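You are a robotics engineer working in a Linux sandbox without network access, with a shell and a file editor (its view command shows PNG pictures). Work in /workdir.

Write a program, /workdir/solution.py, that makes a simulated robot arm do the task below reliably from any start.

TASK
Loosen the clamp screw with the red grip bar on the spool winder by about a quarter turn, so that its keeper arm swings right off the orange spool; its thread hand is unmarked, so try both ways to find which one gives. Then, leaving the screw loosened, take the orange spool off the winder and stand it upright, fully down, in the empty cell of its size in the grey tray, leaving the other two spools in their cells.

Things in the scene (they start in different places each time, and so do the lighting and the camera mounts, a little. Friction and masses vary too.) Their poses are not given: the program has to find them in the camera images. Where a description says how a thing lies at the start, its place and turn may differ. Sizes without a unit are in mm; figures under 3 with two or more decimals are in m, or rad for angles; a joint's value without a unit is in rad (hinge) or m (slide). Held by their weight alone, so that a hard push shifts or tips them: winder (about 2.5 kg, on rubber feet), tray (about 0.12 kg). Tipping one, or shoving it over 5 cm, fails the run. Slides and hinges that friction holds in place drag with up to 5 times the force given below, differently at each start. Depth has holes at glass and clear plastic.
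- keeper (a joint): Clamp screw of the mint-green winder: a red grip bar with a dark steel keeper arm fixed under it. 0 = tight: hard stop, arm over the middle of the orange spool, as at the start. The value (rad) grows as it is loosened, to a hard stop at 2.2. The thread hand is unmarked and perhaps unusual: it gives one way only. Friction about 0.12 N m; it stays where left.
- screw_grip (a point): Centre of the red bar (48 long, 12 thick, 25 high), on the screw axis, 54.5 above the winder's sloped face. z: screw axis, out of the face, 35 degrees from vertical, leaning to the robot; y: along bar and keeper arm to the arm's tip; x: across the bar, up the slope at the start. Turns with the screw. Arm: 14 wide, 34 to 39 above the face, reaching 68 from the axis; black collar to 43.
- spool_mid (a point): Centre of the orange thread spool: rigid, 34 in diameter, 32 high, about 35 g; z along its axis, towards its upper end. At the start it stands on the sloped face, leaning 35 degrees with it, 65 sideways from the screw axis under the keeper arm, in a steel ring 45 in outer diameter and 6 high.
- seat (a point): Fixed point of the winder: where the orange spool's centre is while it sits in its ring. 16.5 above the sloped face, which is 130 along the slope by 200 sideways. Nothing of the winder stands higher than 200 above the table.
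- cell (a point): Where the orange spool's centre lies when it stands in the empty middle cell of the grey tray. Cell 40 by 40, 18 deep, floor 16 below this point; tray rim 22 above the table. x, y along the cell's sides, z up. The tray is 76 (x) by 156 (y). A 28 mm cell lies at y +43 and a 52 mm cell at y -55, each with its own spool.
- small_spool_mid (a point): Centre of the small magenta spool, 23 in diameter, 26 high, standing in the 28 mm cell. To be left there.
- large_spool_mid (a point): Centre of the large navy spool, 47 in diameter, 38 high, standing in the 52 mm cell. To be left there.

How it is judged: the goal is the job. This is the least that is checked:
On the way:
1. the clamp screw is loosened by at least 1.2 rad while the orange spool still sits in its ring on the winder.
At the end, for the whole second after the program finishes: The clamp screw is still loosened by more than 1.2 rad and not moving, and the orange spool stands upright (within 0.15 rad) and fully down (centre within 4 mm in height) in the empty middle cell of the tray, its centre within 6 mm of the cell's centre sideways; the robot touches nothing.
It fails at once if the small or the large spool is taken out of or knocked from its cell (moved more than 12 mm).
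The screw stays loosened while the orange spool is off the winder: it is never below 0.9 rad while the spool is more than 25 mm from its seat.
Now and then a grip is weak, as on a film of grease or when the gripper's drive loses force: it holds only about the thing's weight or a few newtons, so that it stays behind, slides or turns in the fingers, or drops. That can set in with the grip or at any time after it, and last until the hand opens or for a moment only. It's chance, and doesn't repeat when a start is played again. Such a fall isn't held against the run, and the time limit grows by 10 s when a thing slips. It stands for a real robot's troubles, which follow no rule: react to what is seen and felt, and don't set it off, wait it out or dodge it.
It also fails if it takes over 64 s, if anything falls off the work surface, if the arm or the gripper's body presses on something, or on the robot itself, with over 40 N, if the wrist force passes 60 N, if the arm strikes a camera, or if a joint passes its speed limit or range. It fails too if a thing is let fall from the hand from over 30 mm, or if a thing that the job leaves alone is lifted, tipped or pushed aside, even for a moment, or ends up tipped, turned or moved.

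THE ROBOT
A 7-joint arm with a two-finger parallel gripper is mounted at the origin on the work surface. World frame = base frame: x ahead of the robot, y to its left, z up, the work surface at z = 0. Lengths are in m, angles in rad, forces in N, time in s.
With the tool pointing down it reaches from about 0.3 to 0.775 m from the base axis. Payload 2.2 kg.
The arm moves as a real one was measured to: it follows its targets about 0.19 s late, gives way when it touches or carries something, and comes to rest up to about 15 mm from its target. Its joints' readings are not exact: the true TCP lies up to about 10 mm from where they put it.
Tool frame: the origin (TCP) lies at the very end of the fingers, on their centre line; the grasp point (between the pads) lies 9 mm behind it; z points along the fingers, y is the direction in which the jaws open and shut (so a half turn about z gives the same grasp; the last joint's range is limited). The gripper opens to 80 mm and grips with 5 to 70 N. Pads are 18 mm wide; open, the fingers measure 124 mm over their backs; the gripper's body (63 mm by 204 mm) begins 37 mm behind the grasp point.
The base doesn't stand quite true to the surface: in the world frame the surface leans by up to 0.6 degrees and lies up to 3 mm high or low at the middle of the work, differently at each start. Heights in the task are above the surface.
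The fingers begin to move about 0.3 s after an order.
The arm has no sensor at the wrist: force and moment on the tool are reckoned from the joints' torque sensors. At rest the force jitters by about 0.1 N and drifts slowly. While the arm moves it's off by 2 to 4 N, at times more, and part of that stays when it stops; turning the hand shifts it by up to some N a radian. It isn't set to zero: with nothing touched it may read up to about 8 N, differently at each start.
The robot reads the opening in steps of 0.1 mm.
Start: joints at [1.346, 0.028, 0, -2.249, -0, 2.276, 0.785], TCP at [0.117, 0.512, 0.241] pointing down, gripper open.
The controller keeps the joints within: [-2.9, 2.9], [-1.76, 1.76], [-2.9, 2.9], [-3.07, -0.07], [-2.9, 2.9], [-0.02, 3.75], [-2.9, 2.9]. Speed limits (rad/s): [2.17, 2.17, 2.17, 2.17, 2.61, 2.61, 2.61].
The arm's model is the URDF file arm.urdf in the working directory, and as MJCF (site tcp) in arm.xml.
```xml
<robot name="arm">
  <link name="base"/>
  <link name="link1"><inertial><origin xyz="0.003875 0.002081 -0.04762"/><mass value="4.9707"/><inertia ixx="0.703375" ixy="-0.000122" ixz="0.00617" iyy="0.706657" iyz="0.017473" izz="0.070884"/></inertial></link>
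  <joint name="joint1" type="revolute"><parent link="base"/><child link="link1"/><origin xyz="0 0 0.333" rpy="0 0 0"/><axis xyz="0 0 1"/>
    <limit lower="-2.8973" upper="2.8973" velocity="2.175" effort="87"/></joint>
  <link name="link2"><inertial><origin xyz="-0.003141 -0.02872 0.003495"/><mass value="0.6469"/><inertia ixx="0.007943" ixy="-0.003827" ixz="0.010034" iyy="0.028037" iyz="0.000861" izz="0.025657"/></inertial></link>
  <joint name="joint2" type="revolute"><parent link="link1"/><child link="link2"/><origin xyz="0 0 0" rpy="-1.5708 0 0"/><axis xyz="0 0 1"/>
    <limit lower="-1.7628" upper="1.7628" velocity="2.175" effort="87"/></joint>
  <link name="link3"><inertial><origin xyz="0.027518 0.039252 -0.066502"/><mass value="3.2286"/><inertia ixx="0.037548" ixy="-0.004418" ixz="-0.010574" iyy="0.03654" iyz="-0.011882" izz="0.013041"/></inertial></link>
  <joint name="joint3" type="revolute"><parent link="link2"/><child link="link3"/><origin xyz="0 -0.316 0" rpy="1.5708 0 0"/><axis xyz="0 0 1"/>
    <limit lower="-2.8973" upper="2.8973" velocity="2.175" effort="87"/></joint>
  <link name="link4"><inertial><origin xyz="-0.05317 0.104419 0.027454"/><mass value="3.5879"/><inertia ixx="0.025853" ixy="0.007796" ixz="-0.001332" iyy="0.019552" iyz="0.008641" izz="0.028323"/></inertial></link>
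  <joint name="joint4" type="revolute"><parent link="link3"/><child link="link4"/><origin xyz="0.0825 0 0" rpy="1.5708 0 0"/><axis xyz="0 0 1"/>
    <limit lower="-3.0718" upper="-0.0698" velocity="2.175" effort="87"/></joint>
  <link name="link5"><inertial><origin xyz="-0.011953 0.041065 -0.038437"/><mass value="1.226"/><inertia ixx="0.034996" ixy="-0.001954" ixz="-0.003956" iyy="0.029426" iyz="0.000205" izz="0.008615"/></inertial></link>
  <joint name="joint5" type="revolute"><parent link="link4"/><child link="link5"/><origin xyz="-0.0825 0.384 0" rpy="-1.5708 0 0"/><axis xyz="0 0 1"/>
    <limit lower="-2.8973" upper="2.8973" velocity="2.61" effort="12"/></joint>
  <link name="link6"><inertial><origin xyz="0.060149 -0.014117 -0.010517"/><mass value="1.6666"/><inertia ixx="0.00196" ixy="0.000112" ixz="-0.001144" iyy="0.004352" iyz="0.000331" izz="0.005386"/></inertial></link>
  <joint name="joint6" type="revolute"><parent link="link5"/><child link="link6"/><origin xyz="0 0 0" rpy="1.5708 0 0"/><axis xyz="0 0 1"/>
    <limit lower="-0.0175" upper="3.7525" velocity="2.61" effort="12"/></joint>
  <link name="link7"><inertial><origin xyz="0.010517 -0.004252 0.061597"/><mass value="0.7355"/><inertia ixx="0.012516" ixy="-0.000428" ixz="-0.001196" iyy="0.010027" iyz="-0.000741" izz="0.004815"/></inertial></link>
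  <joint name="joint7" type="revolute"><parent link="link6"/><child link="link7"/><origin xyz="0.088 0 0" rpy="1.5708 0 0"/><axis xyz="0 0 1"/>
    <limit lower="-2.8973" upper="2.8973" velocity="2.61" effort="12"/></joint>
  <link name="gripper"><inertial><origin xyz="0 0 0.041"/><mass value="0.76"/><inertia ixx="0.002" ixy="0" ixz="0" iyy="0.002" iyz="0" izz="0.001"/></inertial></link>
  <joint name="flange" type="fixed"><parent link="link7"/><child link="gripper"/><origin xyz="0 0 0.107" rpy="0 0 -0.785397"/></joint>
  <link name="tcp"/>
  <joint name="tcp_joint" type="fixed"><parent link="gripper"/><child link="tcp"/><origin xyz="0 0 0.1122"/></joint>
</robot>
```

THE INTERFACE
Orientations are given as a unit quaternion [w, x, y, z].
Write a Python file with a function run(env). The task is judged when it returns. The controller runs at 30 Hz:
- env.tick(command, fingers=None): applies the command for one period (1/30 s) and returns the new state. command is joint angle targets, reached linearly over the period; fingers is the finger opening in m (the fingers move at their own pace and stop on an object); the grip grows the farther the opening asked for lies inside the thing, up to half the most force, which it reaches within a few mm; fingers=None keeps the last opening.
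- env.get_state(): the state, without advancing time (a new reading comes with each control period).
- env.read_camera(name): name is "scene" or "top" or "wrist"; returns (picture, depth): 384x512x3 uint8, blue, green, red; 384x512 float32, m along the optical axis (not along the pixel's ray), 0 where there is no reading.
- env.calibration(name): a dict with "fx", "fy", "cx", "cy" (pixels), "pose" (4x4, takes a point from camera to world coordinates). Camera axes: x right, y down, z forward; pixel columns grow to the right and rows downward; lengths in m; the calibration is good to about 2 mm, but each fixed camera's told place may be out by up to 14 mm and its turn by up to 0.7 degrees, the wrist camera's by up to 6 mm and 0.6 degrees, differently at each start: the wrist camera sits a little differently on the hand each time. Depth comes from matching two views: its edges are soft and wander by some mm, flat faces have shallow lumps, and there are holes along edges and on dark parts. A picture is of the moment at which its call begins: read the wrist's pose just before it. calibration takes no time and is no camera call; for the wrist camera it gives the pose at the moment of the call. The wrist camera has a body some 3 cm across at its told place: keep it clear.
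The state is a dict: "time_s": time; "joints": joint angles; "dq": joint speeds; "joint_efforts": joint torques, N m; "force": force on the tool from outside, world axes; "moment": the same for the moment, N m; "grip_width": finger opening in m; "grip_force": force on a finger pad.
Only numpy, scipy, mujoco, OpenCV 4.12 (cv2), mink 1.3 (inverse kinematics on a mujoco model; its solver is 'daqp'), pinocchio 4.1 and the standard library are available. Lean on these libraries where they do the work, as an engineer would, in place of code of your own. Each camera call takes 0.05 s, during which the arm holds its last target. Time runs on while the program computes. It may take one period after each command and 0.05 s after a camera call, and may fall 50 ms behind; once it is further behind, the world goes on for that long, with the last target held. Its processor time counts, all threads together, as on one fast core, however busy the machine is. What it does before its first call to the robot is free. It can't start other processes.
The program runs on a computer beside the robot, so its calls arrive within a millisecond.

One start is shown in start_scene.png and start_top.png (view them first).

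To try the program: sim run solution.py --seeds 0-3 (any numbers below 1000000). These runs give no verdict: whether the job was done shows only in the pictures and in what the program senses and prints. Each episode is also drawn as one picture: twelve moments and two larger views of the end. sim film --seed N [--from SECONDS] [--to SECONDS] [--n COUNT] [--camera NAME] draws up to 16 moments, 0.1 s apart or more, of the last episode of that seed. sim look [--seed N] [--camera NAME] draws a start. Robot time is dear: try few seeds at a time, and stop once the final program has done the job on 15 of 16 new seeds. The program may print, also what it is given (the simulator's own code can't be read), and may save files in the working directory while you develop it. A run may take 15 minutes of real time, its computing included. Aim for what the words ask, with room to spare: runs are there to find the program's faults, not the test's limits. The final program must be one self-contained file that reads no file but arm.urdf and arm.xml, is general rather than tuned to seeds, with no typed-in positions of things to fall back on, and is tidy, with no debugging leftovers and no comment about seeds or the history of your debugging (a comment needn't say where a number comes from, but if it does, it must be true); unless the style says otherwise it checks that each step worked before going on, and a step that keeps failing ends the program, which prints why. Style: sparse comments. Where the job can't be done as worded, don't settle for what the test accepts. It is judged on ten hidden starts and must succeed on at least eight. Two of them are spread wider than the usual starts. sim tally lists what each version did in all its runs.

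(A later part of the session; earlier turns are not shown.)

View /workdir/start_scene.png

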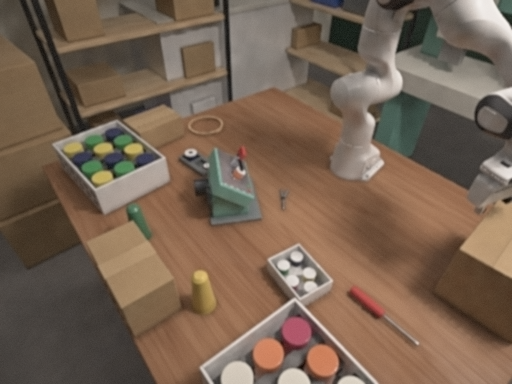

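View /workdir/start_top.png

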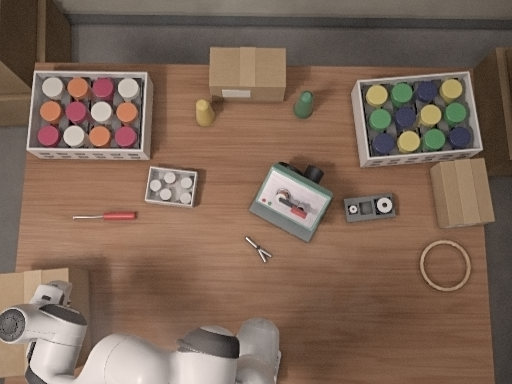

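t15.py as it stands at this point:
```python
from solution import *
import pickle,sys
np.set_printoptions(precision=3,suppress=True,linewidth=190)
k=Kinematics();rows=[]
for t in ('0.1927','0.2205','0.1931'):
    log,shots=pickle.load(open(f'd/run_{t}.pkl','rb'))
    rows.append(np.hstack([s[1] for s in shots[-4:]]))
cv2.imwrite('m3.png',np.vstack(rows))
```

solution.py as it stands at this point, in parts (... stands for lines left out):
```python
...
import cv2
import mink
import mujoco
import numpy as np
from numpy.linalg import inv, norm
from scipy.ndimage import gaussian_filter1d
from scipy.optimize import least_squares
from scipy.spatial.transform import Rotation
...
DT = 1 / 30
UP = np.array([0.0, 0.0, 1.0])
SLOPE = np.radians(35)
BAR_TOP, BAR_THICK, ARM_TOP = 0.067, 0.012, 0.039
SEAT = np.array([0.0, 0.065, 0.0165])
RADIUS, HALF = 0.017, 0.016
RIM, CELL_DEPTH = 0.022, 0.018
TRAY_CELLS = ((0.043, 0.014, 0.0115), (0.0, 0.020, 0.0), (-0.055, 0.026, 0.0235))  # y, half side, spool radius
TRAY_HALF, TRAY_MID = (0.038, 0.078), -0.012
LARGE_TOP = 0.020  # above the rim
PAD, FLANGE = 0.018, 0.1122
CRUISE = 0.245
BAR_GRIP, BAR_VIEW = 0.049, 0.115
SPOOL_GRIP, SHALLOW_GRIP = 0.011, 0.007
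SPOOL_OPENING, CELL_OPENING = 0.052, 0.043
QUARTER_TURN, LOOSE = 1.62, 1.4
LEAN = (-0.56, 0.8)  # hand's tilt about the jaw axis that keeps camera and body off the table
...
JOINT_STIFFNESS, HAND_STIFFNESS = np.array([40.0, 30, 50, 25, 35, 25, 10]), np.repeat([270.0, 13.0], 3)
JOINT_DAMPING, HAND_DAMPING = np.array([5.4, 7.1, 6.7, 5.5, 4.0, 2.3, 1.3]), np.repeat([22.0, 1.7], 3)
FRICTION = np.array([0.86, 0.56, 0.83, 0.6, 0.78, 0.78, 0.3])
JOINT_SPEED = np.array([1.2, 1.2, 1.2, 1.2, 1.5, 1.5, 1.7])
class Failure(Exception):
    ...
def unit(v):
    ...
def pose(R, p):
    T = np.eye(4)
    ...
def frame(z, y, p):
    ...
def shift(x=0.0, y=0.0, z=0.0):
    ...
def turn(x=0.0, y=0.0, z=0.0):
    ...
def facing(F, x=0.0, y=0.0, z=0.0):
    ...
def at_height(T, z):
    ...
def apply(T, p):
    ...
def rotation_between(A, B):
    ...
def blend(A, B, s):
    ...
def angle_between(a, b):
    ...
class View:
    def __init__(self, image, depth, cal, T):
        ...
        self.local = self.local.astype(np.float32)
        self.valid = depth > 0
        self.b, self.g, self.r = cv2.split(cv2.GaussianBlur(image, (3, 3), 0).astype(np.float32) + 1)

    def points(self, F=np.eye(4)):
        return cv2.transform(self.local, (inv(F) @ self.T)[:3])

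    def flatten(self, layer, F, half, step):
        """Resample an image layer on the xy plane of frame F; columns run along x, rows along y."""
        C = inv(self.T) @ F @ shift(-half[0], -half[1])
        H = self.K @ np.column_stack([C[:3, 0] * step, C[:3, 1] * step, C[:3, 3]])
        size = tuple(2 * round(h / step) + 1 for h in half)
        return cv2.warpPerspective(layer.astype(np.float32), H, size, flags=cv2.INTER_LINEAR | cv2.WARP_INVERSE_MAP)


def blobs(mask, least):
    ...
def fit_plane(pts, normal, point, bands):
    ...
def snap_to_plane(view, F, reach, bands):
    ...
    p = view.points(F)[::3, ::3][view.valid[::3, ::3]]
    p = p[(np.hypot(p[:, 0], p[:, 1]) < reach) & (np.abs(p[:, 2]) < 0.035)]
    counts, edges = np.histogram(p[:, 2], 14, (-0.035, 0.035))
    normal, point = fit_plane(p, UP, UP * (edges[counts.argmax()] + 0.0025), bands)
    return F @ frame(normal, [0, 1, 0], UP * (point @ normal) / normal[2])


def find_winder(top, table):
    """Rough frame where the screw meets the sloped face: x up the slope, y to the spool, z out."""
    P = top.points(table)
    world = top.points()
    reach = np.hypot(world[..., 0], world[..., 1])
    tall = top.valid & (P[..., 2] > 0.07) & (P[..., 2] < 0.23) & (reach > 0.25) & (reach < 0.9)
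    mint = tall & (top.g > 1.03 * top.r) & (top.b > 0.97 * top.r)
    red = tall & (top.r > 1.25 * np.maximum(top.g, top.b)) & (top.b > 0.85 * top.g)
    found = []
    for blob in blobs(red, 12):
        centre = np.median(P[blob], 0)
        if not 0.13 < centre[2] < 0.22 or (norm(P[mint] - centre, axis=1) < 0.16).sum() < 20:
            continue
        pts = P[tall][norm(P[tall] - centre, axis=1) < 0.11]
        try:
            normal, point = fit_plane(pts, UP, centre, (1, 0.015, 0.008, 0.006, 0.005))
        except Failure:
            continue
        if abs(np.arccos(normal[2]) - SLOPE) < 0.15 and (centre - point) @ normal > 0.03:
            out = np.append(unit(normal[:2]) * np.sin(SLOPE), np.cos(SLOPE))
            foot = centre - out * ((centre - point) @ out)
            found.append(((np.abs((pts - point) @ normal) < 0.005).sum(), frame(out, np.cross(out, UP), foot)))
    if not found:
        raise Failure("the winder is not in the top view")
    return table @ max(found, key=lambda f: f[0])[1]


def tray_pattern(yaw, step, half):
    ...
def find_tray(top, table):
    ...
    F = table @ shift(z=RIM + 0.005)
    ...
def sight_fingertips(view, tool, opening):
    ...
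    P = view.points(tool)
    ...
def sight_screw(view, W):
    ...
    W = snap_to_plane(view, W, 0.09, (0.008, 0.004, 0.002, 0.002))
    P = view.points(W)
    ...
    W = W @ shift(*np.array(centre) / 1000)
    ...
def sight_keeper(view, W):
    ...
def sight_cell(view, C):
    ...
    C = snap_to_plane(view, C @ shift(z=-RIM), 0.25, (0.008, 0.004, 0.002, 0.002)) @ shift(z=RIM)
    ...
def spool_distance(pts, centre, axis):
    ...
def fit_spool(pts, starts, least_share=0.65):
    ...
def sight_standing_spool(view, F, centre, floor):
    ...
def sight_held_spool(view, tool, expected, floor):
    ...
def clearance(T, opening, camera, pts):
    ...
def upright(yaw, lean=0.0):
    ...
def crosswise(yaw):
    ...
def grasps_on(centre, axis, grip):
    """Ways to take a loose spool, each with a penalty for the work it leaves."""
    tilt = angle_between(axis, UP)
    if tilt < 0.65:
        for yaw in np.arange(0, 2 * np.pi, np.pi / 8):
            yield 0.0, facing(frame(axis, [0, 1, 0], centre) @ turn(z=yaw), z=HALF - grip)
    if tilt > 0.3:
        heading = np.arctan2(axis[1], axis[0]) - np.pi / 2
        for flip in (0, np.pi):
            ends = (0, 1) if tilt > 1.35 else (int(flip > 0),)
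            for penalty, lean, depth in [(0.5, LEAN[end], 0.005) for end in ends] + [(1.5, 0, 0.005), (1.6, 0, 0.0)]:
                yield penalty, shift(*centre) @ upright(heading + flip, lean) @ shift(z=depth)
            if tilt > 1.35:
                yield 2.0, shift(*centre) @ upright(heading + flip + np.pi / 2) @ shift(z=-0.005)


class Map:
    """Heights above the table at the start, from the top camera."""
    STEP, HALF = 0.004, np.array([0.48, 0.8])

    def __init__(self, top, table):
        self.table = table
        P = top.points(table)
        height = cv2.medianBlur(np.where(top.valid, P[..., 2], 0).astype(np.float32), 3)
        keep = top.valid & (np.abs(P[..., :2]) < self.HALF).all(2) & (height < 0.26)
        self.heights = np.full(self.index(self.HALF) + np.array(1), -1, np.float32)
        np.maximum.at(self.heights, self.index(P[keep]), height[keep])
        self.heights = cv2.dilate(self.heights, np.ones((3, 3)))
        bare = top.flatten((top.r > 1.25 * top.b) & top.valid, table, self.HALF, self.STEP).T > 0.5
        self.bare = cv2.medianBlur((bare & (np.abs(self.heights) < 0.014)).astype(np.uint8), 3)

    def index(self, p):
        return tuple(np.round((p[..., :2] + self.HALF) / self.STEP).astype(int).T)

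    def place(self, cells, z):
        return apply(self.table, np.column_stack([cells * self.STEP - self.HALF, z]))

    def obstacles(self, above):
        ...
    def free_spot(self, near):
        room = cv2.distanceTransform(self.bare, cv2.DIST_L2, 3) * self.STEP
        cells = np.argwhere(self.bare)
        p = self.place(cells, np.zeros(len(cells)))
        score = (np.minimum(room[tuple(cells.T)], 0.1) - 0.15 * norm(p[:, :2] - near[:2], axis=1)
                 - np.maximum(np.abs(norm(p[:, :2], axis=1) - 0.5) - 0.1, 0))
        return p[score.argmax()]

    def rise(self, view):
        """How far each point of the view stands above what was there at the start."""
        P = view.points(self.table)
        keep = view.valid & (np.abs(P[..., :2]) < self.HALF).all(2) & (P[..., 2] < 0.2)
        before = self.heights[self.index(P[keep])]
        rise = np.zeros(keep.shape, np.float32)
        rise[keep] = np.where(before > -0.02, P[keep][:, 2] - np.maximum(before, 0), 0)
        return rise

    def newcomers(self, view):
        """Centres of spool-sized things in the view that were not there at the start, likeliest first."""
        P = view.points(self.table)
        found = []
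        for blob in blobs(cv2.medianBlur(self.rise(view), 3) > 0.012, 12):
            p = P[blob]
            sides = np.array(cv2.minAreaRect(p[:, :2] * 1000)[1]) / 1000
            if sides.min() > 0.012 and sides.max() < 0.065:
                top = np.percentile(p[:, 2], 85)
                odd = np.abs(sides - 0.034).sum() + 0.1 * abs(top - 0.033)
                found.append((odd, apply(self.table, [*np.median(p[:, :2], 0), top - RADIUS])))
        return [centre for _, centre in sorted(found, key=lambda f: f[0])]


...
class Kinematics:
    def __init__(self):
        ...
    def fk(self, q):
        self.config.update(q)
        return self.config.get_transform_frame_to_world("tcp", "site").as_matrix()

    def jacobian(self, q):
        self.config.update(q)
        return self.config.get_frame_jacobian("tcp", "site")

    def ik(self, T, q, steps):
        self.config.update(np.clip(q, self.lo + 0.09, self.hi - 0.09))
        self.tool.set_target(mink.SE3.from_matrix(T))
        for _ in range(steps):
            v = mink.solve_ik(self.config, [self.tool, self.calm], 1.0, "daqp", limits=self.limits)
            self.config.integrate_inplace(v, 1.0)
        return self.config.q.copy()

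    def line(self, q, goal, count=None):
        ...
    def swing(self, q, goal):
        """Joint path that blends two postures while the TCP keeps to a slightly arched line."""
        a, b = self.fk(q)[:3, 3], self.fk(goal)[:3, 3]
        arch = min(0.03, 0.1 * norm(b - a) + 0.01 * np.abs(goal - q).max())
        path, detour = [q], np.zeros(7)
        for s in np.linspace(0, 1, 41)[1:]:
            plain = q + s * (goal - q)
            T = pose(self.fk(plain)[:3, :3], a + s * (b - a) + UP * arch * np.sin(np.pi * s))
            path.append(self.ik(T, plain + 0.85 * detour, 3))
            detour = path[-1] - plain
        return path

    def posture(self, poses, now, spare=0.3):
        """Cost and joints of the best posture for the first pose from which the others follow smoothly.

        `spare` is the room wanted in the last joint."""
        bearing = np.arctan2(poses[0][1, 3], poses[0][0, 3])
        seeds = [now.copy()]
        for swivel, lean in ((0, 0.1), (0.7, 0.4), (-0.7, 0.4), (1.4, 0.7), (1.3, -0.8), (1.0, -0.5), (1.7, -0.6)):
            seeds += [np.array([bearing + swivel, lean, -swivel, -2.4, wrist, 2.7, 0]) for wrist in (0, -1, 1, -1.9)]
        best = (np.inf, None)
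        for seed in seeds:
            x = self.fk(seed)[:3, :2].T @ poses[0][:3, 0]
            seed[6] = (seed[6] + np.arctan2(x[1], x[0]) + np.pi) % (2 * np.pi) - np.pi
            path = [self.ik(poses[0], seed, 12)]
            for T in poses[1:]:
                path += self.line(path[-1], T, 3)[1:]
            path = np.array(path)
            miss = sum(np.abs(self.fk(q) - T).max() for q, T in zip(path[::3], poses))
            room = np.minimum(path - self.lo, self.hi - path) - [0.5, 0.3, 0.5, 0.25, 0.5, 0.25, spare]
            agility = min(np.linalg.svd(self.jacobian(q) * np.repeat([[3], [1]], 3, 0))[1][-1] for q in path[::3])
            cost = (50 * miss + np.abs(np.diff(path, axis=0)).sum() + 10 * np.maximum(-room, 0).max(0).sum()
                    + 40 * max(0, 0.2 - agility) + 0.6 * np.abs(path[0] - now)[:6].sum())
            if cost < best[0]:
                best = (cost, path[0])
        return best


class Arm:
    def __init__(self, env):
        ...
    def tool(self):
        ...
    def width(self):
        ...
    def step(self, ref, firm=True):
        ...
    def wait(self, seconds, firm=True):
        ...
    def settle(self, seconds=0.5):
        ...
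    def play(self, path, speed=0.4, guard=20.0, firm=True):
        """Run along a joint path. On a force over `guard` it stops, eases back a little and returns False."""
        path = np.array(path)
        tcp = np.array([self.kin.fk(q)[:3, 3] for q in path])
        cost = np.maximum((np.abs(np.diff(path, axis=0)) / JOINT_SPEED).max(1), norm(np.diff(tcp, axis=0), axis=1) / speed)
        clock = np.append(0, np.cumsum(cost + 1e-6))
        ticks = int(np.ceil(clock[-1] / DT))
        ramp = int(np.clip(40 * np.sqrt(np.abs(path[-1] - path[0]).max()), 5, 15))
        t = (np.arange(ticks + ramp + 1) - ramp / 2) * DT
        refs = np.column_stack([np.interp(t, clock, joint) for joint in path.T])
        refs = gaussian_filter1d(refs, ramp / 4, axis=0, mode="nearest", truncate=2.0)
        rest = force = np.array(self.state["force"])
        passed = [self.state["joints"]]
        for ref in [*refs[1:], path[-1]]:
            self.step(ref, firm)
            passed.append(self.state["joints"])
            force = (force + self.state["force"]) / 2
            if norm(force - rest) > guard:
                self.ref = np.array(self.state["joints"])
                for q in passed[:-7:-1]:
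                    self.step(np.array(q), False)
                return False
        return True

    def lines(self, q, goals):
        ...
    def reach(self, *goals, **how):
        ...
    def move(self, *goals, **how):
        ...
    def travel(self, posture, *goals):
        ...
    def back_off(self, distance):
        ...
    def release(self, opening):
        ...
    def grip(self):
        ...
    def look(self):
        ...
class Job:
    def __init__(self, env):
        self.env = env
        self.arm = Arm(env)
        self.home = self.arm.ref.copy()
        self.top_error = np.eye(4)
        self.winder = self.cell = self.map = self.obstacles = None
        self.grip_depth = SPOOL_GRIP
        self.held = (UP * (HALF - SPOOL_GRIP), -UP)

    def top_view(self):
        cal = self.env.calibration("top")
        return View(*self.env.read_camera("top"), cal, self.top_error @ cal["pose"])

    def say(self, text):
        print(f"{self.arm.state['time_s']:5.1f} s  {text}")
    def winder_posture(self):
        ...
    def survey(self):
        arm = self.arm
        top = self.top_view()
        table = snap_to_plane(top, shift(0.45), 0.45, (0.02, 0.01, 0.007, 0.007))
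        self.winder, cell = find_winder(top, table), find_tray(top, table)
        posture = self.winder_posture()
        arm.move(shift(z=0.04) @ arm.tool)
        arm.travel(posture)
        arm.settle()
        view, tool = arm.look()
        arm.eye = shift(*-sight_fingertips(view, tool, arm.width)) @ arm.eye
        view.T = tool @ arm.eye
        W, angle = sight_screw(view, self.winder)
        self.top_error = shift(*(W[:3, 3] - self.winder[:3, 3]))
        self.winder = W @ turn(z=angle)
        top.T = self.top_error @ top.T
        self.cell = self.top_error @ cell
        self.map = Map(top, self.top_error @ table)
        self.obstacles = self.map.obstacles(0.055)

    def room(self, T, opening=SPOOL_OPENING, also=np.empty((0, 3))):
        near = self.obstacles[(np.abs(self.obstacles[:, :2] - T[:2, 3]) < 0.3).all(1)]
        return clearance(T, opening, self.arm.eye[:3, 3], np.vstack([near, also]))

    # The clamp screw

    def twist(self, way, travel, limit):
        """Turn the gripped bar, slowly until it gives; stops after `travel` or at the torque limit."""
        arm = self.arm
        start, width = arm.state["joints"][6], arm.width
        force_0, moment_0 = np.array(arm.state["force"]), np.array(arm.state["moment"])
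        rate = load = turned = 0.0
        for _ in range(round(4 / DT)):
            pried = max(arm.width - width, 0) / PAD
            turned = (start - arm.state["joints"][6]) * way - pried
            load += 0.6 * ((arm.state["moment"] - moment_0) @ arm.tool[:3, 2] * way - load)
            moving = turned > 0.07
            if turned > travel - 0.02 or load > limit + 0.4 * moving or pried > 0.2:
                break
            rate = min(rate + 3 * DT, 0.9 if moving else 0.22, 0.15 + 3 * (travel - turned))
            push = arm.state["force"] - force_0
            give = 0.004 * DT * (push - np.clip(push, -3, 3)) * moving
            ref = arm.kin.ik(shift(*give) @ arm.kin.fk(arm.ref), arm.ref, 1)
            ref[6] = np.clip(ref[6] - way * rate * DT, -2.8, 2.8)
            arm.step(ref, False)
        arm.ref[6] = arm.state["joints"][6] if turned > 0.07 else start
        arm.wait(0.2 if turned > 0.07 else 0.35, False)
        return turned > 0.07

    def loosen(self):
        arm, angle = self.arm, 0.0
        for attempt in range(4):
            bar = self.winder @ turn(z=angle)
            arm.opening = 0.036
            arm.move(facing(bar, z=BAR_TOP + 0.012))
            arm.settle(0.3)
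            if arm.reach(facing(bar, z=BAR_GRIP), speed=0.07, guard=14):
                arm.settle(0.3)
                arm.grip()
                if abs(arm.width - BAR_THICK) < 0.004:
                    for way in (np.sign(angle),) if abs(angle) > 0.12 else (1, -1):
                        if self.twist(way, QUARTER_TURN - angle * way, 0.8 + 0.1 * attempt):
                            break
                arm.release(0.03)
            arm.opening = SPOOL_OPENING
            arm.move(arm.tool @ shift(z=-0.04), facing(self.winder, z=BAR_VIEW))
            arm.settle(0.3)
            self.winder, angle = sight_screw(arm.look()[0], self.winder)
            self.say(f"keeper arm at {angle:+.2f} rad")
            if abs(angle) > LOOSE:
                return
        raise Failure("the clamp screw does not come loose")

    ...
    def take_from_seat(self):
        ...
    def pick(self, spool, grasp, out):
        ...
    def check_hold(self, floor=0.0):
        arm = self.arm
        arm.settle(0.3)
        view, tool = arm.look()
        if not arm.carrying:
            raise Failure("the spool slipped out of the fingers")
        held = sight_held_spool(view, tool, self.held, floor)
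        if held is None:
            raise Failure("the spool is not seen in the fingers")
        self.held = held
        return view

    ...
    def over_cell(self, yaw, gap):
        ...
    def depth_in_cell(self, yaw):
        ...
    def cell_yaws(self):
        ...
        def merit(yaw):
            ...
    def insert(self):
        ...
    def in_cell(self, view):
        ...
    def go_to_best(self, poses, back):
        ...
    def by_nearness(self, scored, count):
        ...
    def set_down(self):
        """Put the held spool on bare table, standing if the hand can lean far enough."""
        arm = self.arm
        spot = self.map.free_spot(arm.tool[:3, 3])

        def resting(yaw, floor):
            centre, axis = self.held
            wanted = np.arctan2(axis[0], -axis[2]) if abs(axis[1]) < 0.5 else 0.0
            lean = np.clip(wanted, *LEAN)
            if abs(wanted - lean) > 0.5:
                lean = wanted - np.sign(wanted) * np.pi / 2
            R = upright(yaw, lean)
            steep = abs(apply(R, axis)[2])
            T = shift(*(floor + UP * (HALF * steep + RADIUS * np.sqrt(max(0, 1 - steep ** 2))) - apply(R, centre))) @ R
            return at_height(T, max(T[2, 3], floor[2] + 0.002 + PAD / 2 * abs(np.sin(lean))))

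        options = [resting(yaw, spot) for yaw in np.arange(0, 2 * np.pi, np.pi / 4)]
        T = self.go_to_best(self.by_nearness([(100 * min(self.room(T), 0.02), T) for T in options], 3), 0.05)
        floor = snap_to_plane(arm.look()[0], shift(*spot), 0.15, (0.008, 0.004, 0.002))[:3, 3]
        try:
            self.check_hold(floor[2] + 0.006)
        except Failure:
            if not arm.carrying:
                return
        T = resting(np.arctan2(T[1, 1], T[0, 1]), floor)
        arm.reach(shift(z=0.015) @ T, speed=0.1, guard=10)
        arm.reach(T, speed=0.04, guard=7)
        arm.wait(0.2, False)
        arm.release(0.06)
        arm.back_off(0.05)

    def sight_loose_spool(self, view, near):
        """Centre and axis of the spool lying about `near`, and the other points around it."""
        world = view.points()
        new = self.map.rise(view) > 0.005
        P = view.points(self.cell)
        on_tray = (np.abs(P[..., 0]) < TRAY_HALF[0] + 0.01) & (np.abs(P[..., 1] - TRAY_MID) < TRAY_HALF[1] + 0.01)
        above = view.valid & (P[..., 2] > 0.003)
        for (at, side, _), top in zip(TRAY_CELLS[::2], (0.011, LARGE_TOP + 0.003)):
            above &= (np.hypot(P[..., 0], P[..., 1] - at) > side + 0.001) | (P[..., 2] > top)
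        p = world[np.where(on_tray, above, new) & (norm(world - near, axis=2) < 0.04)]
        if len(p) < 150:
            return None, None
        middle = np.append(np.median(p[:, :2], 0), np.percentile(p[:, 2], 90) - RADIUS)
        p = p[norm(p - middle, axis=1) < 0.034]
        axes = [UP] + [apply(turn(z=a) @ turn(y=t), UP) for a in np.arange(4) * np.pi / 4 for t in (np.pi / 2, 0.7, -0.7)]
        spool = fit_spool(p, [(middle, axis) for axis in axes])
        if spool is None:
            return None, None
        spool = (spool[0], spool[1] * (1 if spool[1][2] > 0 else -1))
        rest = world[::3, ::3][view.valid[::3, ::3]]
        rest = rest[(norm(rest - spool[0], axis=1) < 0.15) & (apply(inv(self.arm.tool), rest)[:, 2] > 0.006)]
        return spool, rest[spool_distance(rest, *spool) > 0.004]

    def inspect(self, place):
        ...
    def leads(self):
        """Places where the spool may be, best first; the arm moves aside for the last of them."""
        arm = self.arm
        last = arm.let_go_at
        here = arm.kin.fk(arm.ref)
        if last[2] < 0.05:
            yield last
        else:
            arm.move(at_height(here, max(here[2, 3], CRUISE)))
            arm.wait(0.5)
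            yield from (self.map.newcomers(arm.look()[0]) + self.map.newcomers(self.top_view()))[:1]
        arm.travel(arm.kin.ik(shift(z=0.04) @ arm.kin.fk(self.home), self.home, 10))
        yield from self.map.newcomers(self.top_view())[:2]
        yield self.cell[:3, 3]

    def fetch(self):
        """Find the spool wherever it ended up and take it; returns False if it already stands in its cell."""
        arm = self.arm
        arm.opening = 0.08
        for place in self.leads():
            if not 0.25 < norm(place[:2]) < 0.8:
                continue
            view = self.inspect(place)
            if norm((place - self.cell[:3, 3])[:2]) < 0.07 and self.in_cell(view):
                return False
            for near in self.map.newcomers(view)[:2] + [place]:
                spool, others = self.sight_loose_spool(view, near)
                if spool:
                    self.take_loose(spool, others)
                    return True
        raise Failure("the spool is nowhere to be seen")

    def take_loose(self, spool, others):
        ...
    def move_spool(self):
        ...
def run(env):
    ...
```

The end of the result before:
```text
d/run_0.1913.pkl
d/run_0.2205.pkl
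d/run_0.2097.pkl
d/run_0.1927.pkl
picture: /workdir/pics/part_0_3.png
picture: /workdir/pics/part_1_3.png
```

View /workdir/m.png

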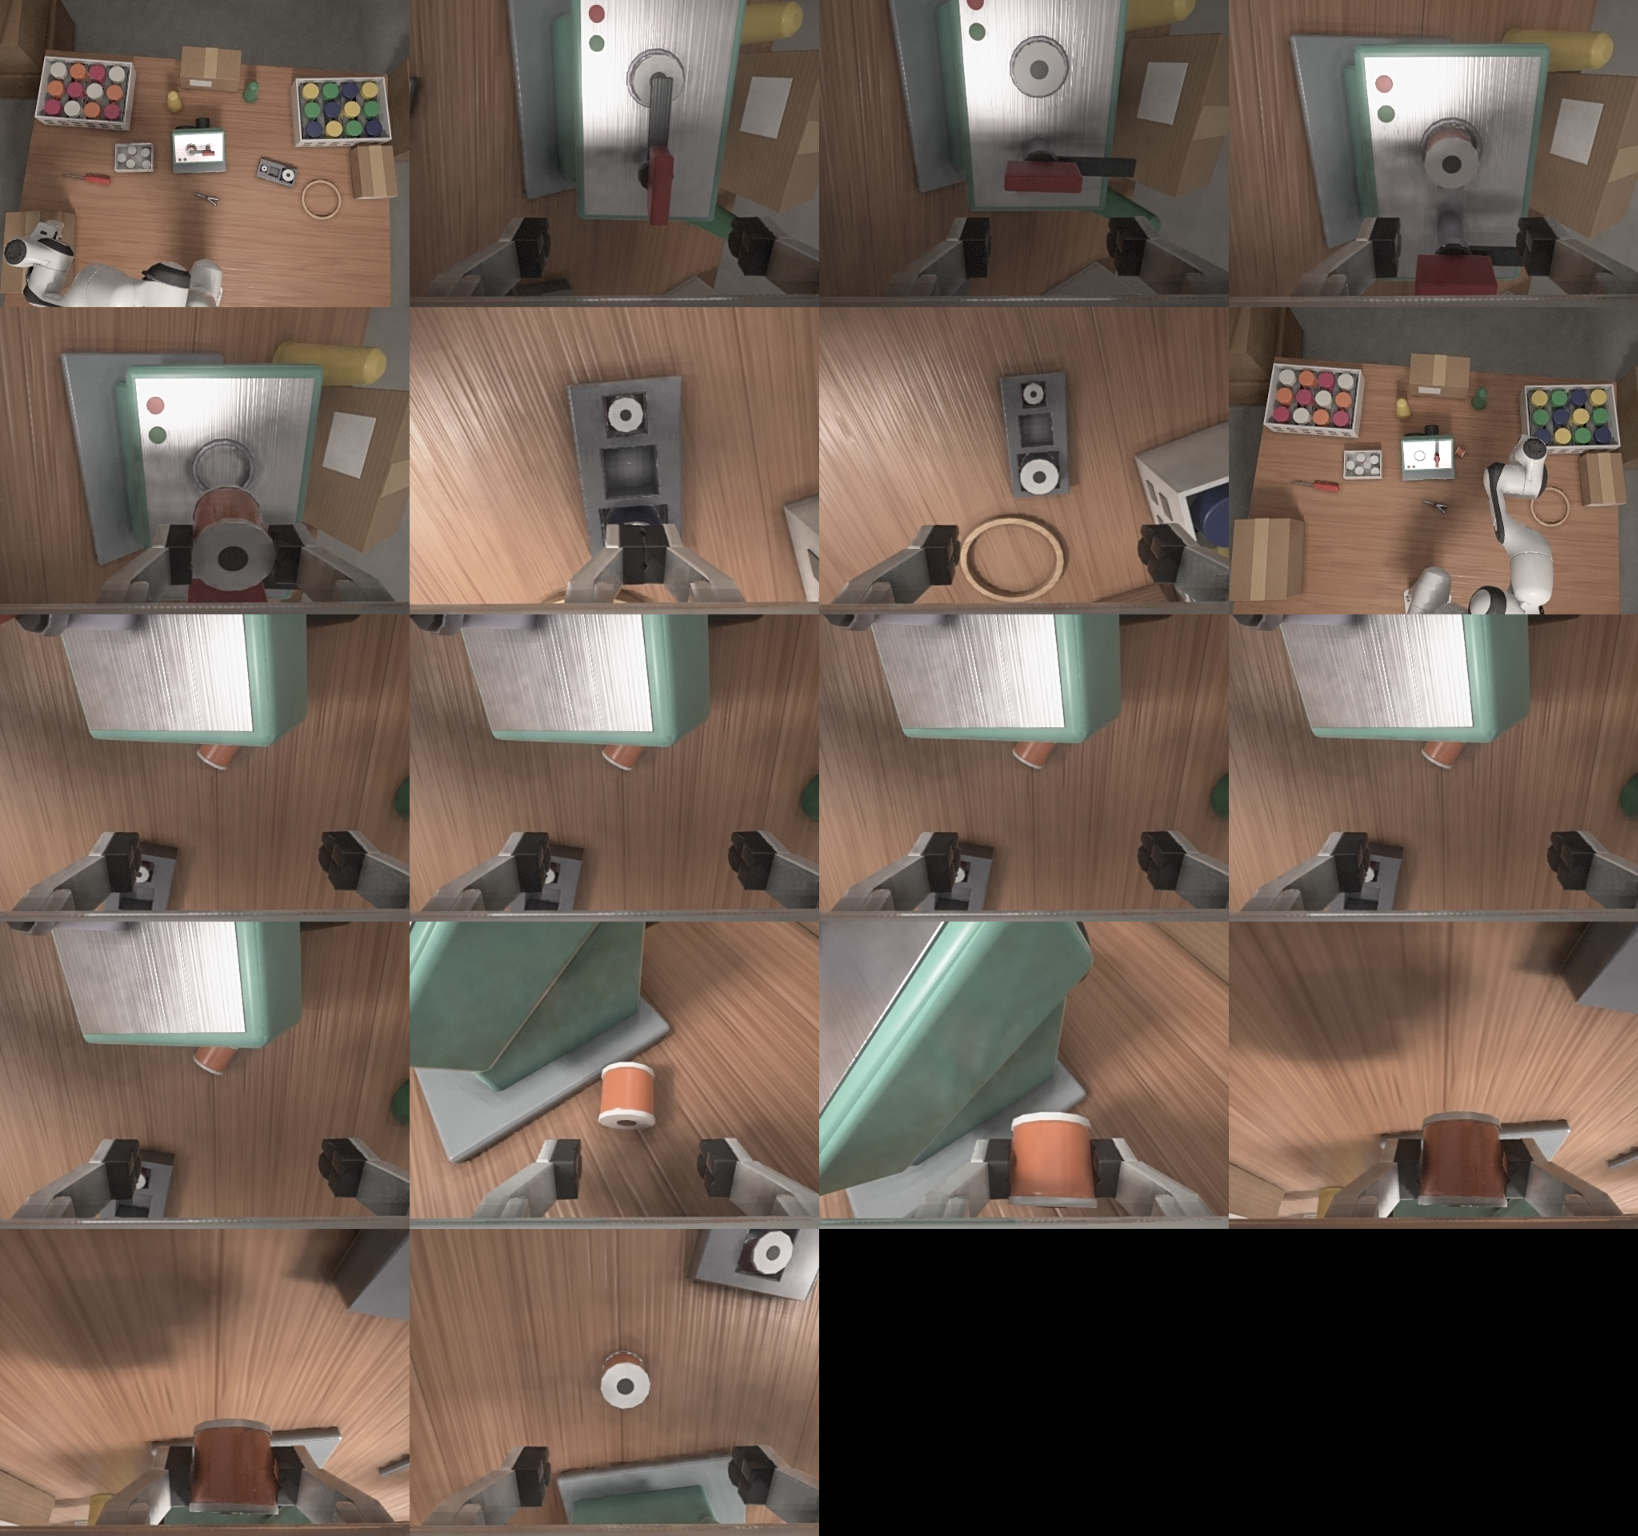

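```bash
cd /workdir; python - <<'E'
exec(open('ed.py').read())
# view: solid pixels
rep('''    def flatten(self''','''    def solid(self):
        """Pixels away from depth edges, where readings float between two surfaces."""
        depth = cv2.medianBlur(np.ascontiguousarray(self.local[..., 2]), 3)
        return self.valid & (cv2.morphologyEx(depth, cv2.MORPH_GRADIENT, np.ones((3, 3))) < 0.02 * depth)

    def flatten(self''')
rep('''    """Heights above the table at the start, from the top camera."""''','''    """Heights above the table at the start, from a fixed camera."""''')
rep("    def __init__(self, top, table):\n        self.table = table\n        P = top.points(table)","    def __init__(self, view):\n        self.table = table = find_table(view)\n        P = view.points(table)")
i=s.index("class Map");j=s.index("    def index(")
s=s[:i]+s[i:j].replace("top.","view.")+s[j:]
rep("def find_winder(",'''def find_table(view):
    return snap_to_plane(view, shift(0.45), 0.45, (0.02, 0.01, 0.007, 0.007))


def find_winder(''')
between("        P = view.points(self.table)\n        found = []","        return [centre for _, centre",'''        P, rise = view.points(self.table), cv2.medianBlur(self.rise(view), 3)
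        found = []
        for blob in blobs(rise > 0.012, 12):
            p = P[blob]
            sides = np.array(cv2.minAreaRect(p[:, :2] * 1000)[1]) / 1000
            top = np.percentile(p[:, 2], 85)
            if sides.min() > 0.012 and sides.max() < 0.065 and np.median(rise[blob]) < 0.045 and top < 0.075:
                odd = np.abs(sides - 0.034).sum() + abs(top - 0.033)
                found.append((odd, apply(self.table, [*np.median(p[:, :2], 0), top - RADIUS])))
''')
rep("np.minimum(room[tuple(cells.T)], 0.1)","np.minimum(room[tuple(cells.T)], 0.11)")
# self collision
rep('''    def ik(self, T''','''    def self_gap(self, q):
        """Rough distance of wrist and hand from the robot's base and upper arm."""
        T = self.fk(q)
        link = self.config.data.xpos
        hand = apply(T, [(0, 0, -0.01), (0.075, -0.01, -0.09), (0, 0.075, -0.08), (0, -0.075, -0.08), (0, 0, -0.15)])
        p, radii = np.vstack([hand, link[5], link[7]]), np.array([0.03, 0.025, 0.04, 0.04, 0.055, 0.07, 0.06])
        gaps = []
        for a, b, radius in ((np.zeros(3), link[1], 0.085), (link[1], link[3], 0.08)):
            along = np.clip((p - a) @ (b - a) / norm(b - a) ** 2, 0, 1)
            gaps.append((norm(p - a - np.outer(along, b - a), axis=1) - radii).min() - radius)
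        return min(gaps)

    def ik(self, T''')
rep('''while the TCP keeps to a slightly arched line."""''','''while the TCP keeps to a gentle arc about the base."""''')
rep('''        path, detour = [q], np.zeros(7)
''','''        polar = [np.array([norm(p[:2]), np.arctan2(p[1], p[0]), p[2]]) for p in (a, b)]
        path, detour = [q], np.zeros(7)
''')
rep('''            T = pose(self.fk(plain)[:3, :3], a + s * (b - a) + UP * arch * np.sin(np.pi * s))
''','''            r, bearing, z = polar[0] + s * (polar[1] - polar[0])
            T = pose(self.fk(plain)[:3, :3], [r * np.cos(bearing), r * np.sin(bearing), z + arch * np.sin(np.pi * s)])
''')
rep('''            cost = (50 * miss''','''            cramped = max(0, 0.04 - min(self.self_gap(q) for q in path[::3]))
            cost = (50 * miss + 300 * cramped''')
rep('''        rest = force = np.array(self.state["force"])
''','''        if min(self.kin.self_gap(q) for q in path[::2]) < min(0, self.kin.self_gap(path[0])):
            raise Failure("the way leads too near the robot itself")
        rest = force = np.array(self.state["force"])
''')
# job
between("    def top_view(self)","    def say",'''    def fixed_view(self, name):
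        cal = self.env.calibration(name)
        return View(*self.env.read_camera(name), cal, (self.top_error if name == "top" else np.eye(4)) @ cal["pose"])

''')
rep('''        top = self.top_view()
        table = snap_to_plane(top, shift(0.45), 0.45, (0.02, 0.01, 0.007, 0.007))
''','''        top, self.first_scene = self.fixed_view("top"), self.fixed_view("scene")
        table = find_table(top)
''')
rep("Map(top, self.top_error @ table)","Map(top)")
rep("self.map = self.obstacles = None","self.map = self.obstacles = self.first_scene = None")
rep("def twist(self, way, travel, limit):","def twist(self, way, travel, limit, unloaded):")
rep('''        force_0, moment_0 = np.array(arm.state["force"]), np.array(arm.state["moment"])
''','')
rep('''(arm.state["moment"] - moment_0)''','''(arm.state["moment"] - unloaded["moment"])''')
rep('''arm.state["force"] - force_0''','''arm.state["force"] - unloaded["force"]''')
rep('''        rate = load = turned = 0.0
''','''        rate, load, moving = 0.0, 0.0, False
''')
rep("moving = turned > 0.07","moving = turned > 0.055")
rep('''if turned > 0.07 else start
        arm.wait(0.2 if turned > 0.07 else 0.35, False)
        return turned > 0.07''','''if moving else start
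        arm.wait(0.2 if moving else 0.35, False)
        return moving''')
rep('''                if abs(arm.width - BAR_THICK) < 0.004:
''','''                unloaded = {key: np.array(arm.state[key]) for key in ("force", "moment")}
                if abs(arm.width - BAR_THICK) < 0.004:
''')
rep("0.8 + 0.1 * attempt):","0.8 + 0.1 * attempt, unloaded):")
between("        if not arm.carrying:\n            raise Failure(\"the spool slipped","        self.held = held",'''        held = sight_held_spool(view, tool, self.held, floor) if arm.carrying else None
        if held is None:
            arm.wait(0.4 * arm.carrying)
            raise Failure("the spool is not seen in the fingers" if arm.carrying else "the spool slipped out of the fingers")
''')
between("        rest = world[::3, ::3]","    def leads",'''        rest = world[::3, ::3][view.solid()[::3, ::3]]
        table = snap_to_plane(view, shift(*spool[0][:2]), 0.25, (0.008, 0.004, 0.002))
        keep = ((norm(rest - spool[0], axis=1) < 0.15) & (apply(inv(table), rest)[:, 2] > 0.003)
                & (apply(inv(self.arm.tool), rest)[:, 2] > 0.012) & (spool_distance(rest, *spool) > 0.005))
        return spool, rest[keep]

    def inspect(self, place):
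        """Wrist view from above the place."""
        stretch = max(1, 0.33 / norm(place[:2]))
        options = [shift(*place * [stretch, stretch, 1]) @ upright(yaw) for yaw in np.arange(0, 2 * np.pi, np.pi / 2)]
        for height in np.arange(0.09 if stretch == 1 else 0.15, 0.25, 0.03):
            scored = [(10 * min(self.room(T @ shift(z=-height), 0.08), 0.06), T) for T in options]
            if max(score for score, _ in scored) > 0.3:
                self.go_to_best(self.by_nearness(scored, 2), height)
                return self.arm.look()[0]
        raise Failure("there is no room to look at the spool")

''')
between("        here = arm.kin.fk(arm.ref)\n        if last[2]","        yield self.cell[:3, 3]",'''        if last[2] < 0.05:
            yield last
        here = arm.kin.fk(arm.ref)
        arm.move(at_height(here, max(here[2, 3], CRUISE)))
        arm.wait(0.5)
        yield from (self.map.newcomers(arm.look()[0]) or self.map.newcomers(self.fixed_view("top"))
                    or Map(self.first_scene).newcomers(self.fixed_view("scene")))[:1]
        arm.travel(arm.kin.ik(shift(z=0.04) @ arm.kin.fk(self.home), self.home, 10))
        yield from self.map.newcomers(self.fixed_view("top"))[:2]
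''')
rep("if not 0.25 < norm(place[:2]) < 0.8:","if not 0.19 < norm(place[:2]) < 0.8:")
rep('''        arm.opening = 0.08
        for place''','''        arm.opening = 0.08 if arm.tool[2, 3] > 0.06 else arm.opening
        for place''')
save()
s=open('wrap.txt').read()
s=s.replace("shots.append((n,im,d,c,st));return im,d","shots.append((n,im,d,c,st))\n            tag=f\"{shots[0][3]['pose'][0,3]:.4f}\"\n            if len(shots)==1: print('tag',tag)\n            pickle.dump(shots[-1],open(f'/workdir/d/shot_{tag}_{len(shots):02d}.pkl','wb'));return im,d").replace(";print('tag',tag)\n    pickle","\n    pickle")
s=s.replace("f\"{a[0]} {r} w=","f\"{a[0]} {r} w=")
open('wrap.txt','w').write(s)
E
cat > t17.py <<'E'
from solution import *
import pickle,glob
np.set_printoptions(precision=3,suppress=True,linewidth=170)
k=Kinematics()
for t in ('0.1927','0.2205','0.1931','0.1913','0.2097'):
    log,shots=pickle.load(open(f'd/run_{t}.pkl','rb'));print(min(k.self_gap(l[2]['joints']) for l in log))
for f in sorted(glob.glob('d/start*'))[:10]:
    im,d,c=pickle.load(open(f,'rb'))['scene'];v=View(im,d,c,c['pose']);m=Map(v);print(m.table[:3,2:].T.ravel(),m.newcomers(v))
log,shots=pickle.load(open(f'd/run_0.1913.pkl','rb'))
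n,im,d,c,s=shots[-1];v=View(im,d,c,c['pose']);im=im.copy();im[~v.solid()]=(0,255,0)
n,im2,d,c,s=shots[13];v=View(im2,d,c,c['pose']);im2=im2.copy();im2[~v.solid()]=(0,255,0);cv2.imwrite('m.png',np.hstack([im,im2]))
q0=np.array([1.3,-.7,-1.4,-2.6,-1.6,2.6,.3])
for r in (.2,.23,.27,.33):
  for yaw in (0,1.57,3.14,-1.57):
    T=shift(r,-.02,.02)@upright(yaw);c,q=k.posture([at_height(T,CRUISE),T],q0);p=k.line(q,T);print(r,yaw,round(c,1),q,np.abs(k.fk(p[-1])-T).max().round(3),round(min(map(k.self_gap,p)),3))
E
python t17.py
```

View /workdir/m.png

```text
0.11001981788589822
0.10004286157971799
0.13400461884487314
0.1065887050660397
0.11211969378508814
[-0.002 -0.017  1.     0.45   0.    -0.014] []
[ 0.006 -0.005  1.     0.45   0.    -0.015] []
[-0.012  0.002  1.     0.45   0.    -0.002] []
[ 0.009 -0.013  1.     0.45   0.     0.011] []
[ 0.005 -0.003  1.     0.45   0.     0.009] []
[ 0.002 -0.003  1.     0.45   0.     0.006] []
[0.012 0.002 1.    0.45  0.    0.015] []
[ 0.002 -0.01   1.     0.45   0.     0.003] []
[-0.003  0.01   1.     0.45   0.    -0.   ] []
[ 0.003 -0.004  1.     0.45   0.    -0.006] []
0.2 0 24.4 [ 0.895 -1.673 -0.898 -2.982 -0.893  1.343 -0.013] 0.0 0.002
0.2 1.57 19.4 [ 0.895 -1.673 -0.898 -2.982 -0.893  1.343 -1.583] 0.0 0.019
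0.2 3.14 26.4 [ 2.047  1.673 -2.244 -2.982  0.893  1.343  1.386] 0.0 0.001
0.2 -1.57 15.1 [ 0.895 -1.673 -0.898 -2.982 -0.893  1.343  1.557] 0.0 0.054
0.23 0 13.8 [ 0.923 -1.673 -0.967 -2.982 -0.985  1.377  0.004] 0.0 0.031
0.23 1.57 11.6 [ 0.923 -1.673 -0.967 -2.982 -0.985  1.377 -1.566] 0.0 0.048
0.23 3.14 16.3 [ 2.045  1.673 -2.175 -2.982  0.985  1.377  1.395] 0.0 0.031
0.23 -1.57 11.6 [ 0.923 -1.673 -0.967 -2.982 -0.985  1.377  1.574] 0.0 0.059
0.27 0 7.0 [ 0.87  -1.334 -0.952 -2.915 -0.921  1.673 -0.101] 0.0 0.071
0.27 1.57 7.0 [ 0.867 -1.331 -0.95  -2.915 -0.918  1.676 -1.673] 0.0 0.073
0.27 3.14 9.8 [ 2.289  1.155 -2.315 -2.94   0.774  1.846  1.659] 0.0 0.071
0.27 -1.57 7.0 [ 0.867 -1.331 -0.95  -2.915 -0.918  1.676  1.467] 0.0 0.073
0.33 0 5.8 [ 0.942 -1.024 -0.999 -2.773 -0.86   1.895 -0.169] 0.0 0.12
0.33 1.57 6.3 [ 0.902 -0.976 -0.968 -2.779 -0.819  1.936 -1.772] 0.0 0.117
0.33 3.14 8.2 [-0.061 -0.592  0.    -2.842  0.     2.25   2.297] 0.0 0.088
0.33 -1.57 6.3 [ 0.901 -0.975 -0.968 -2.779 -0.819  1.937  1.368] 0.0 0.117
```

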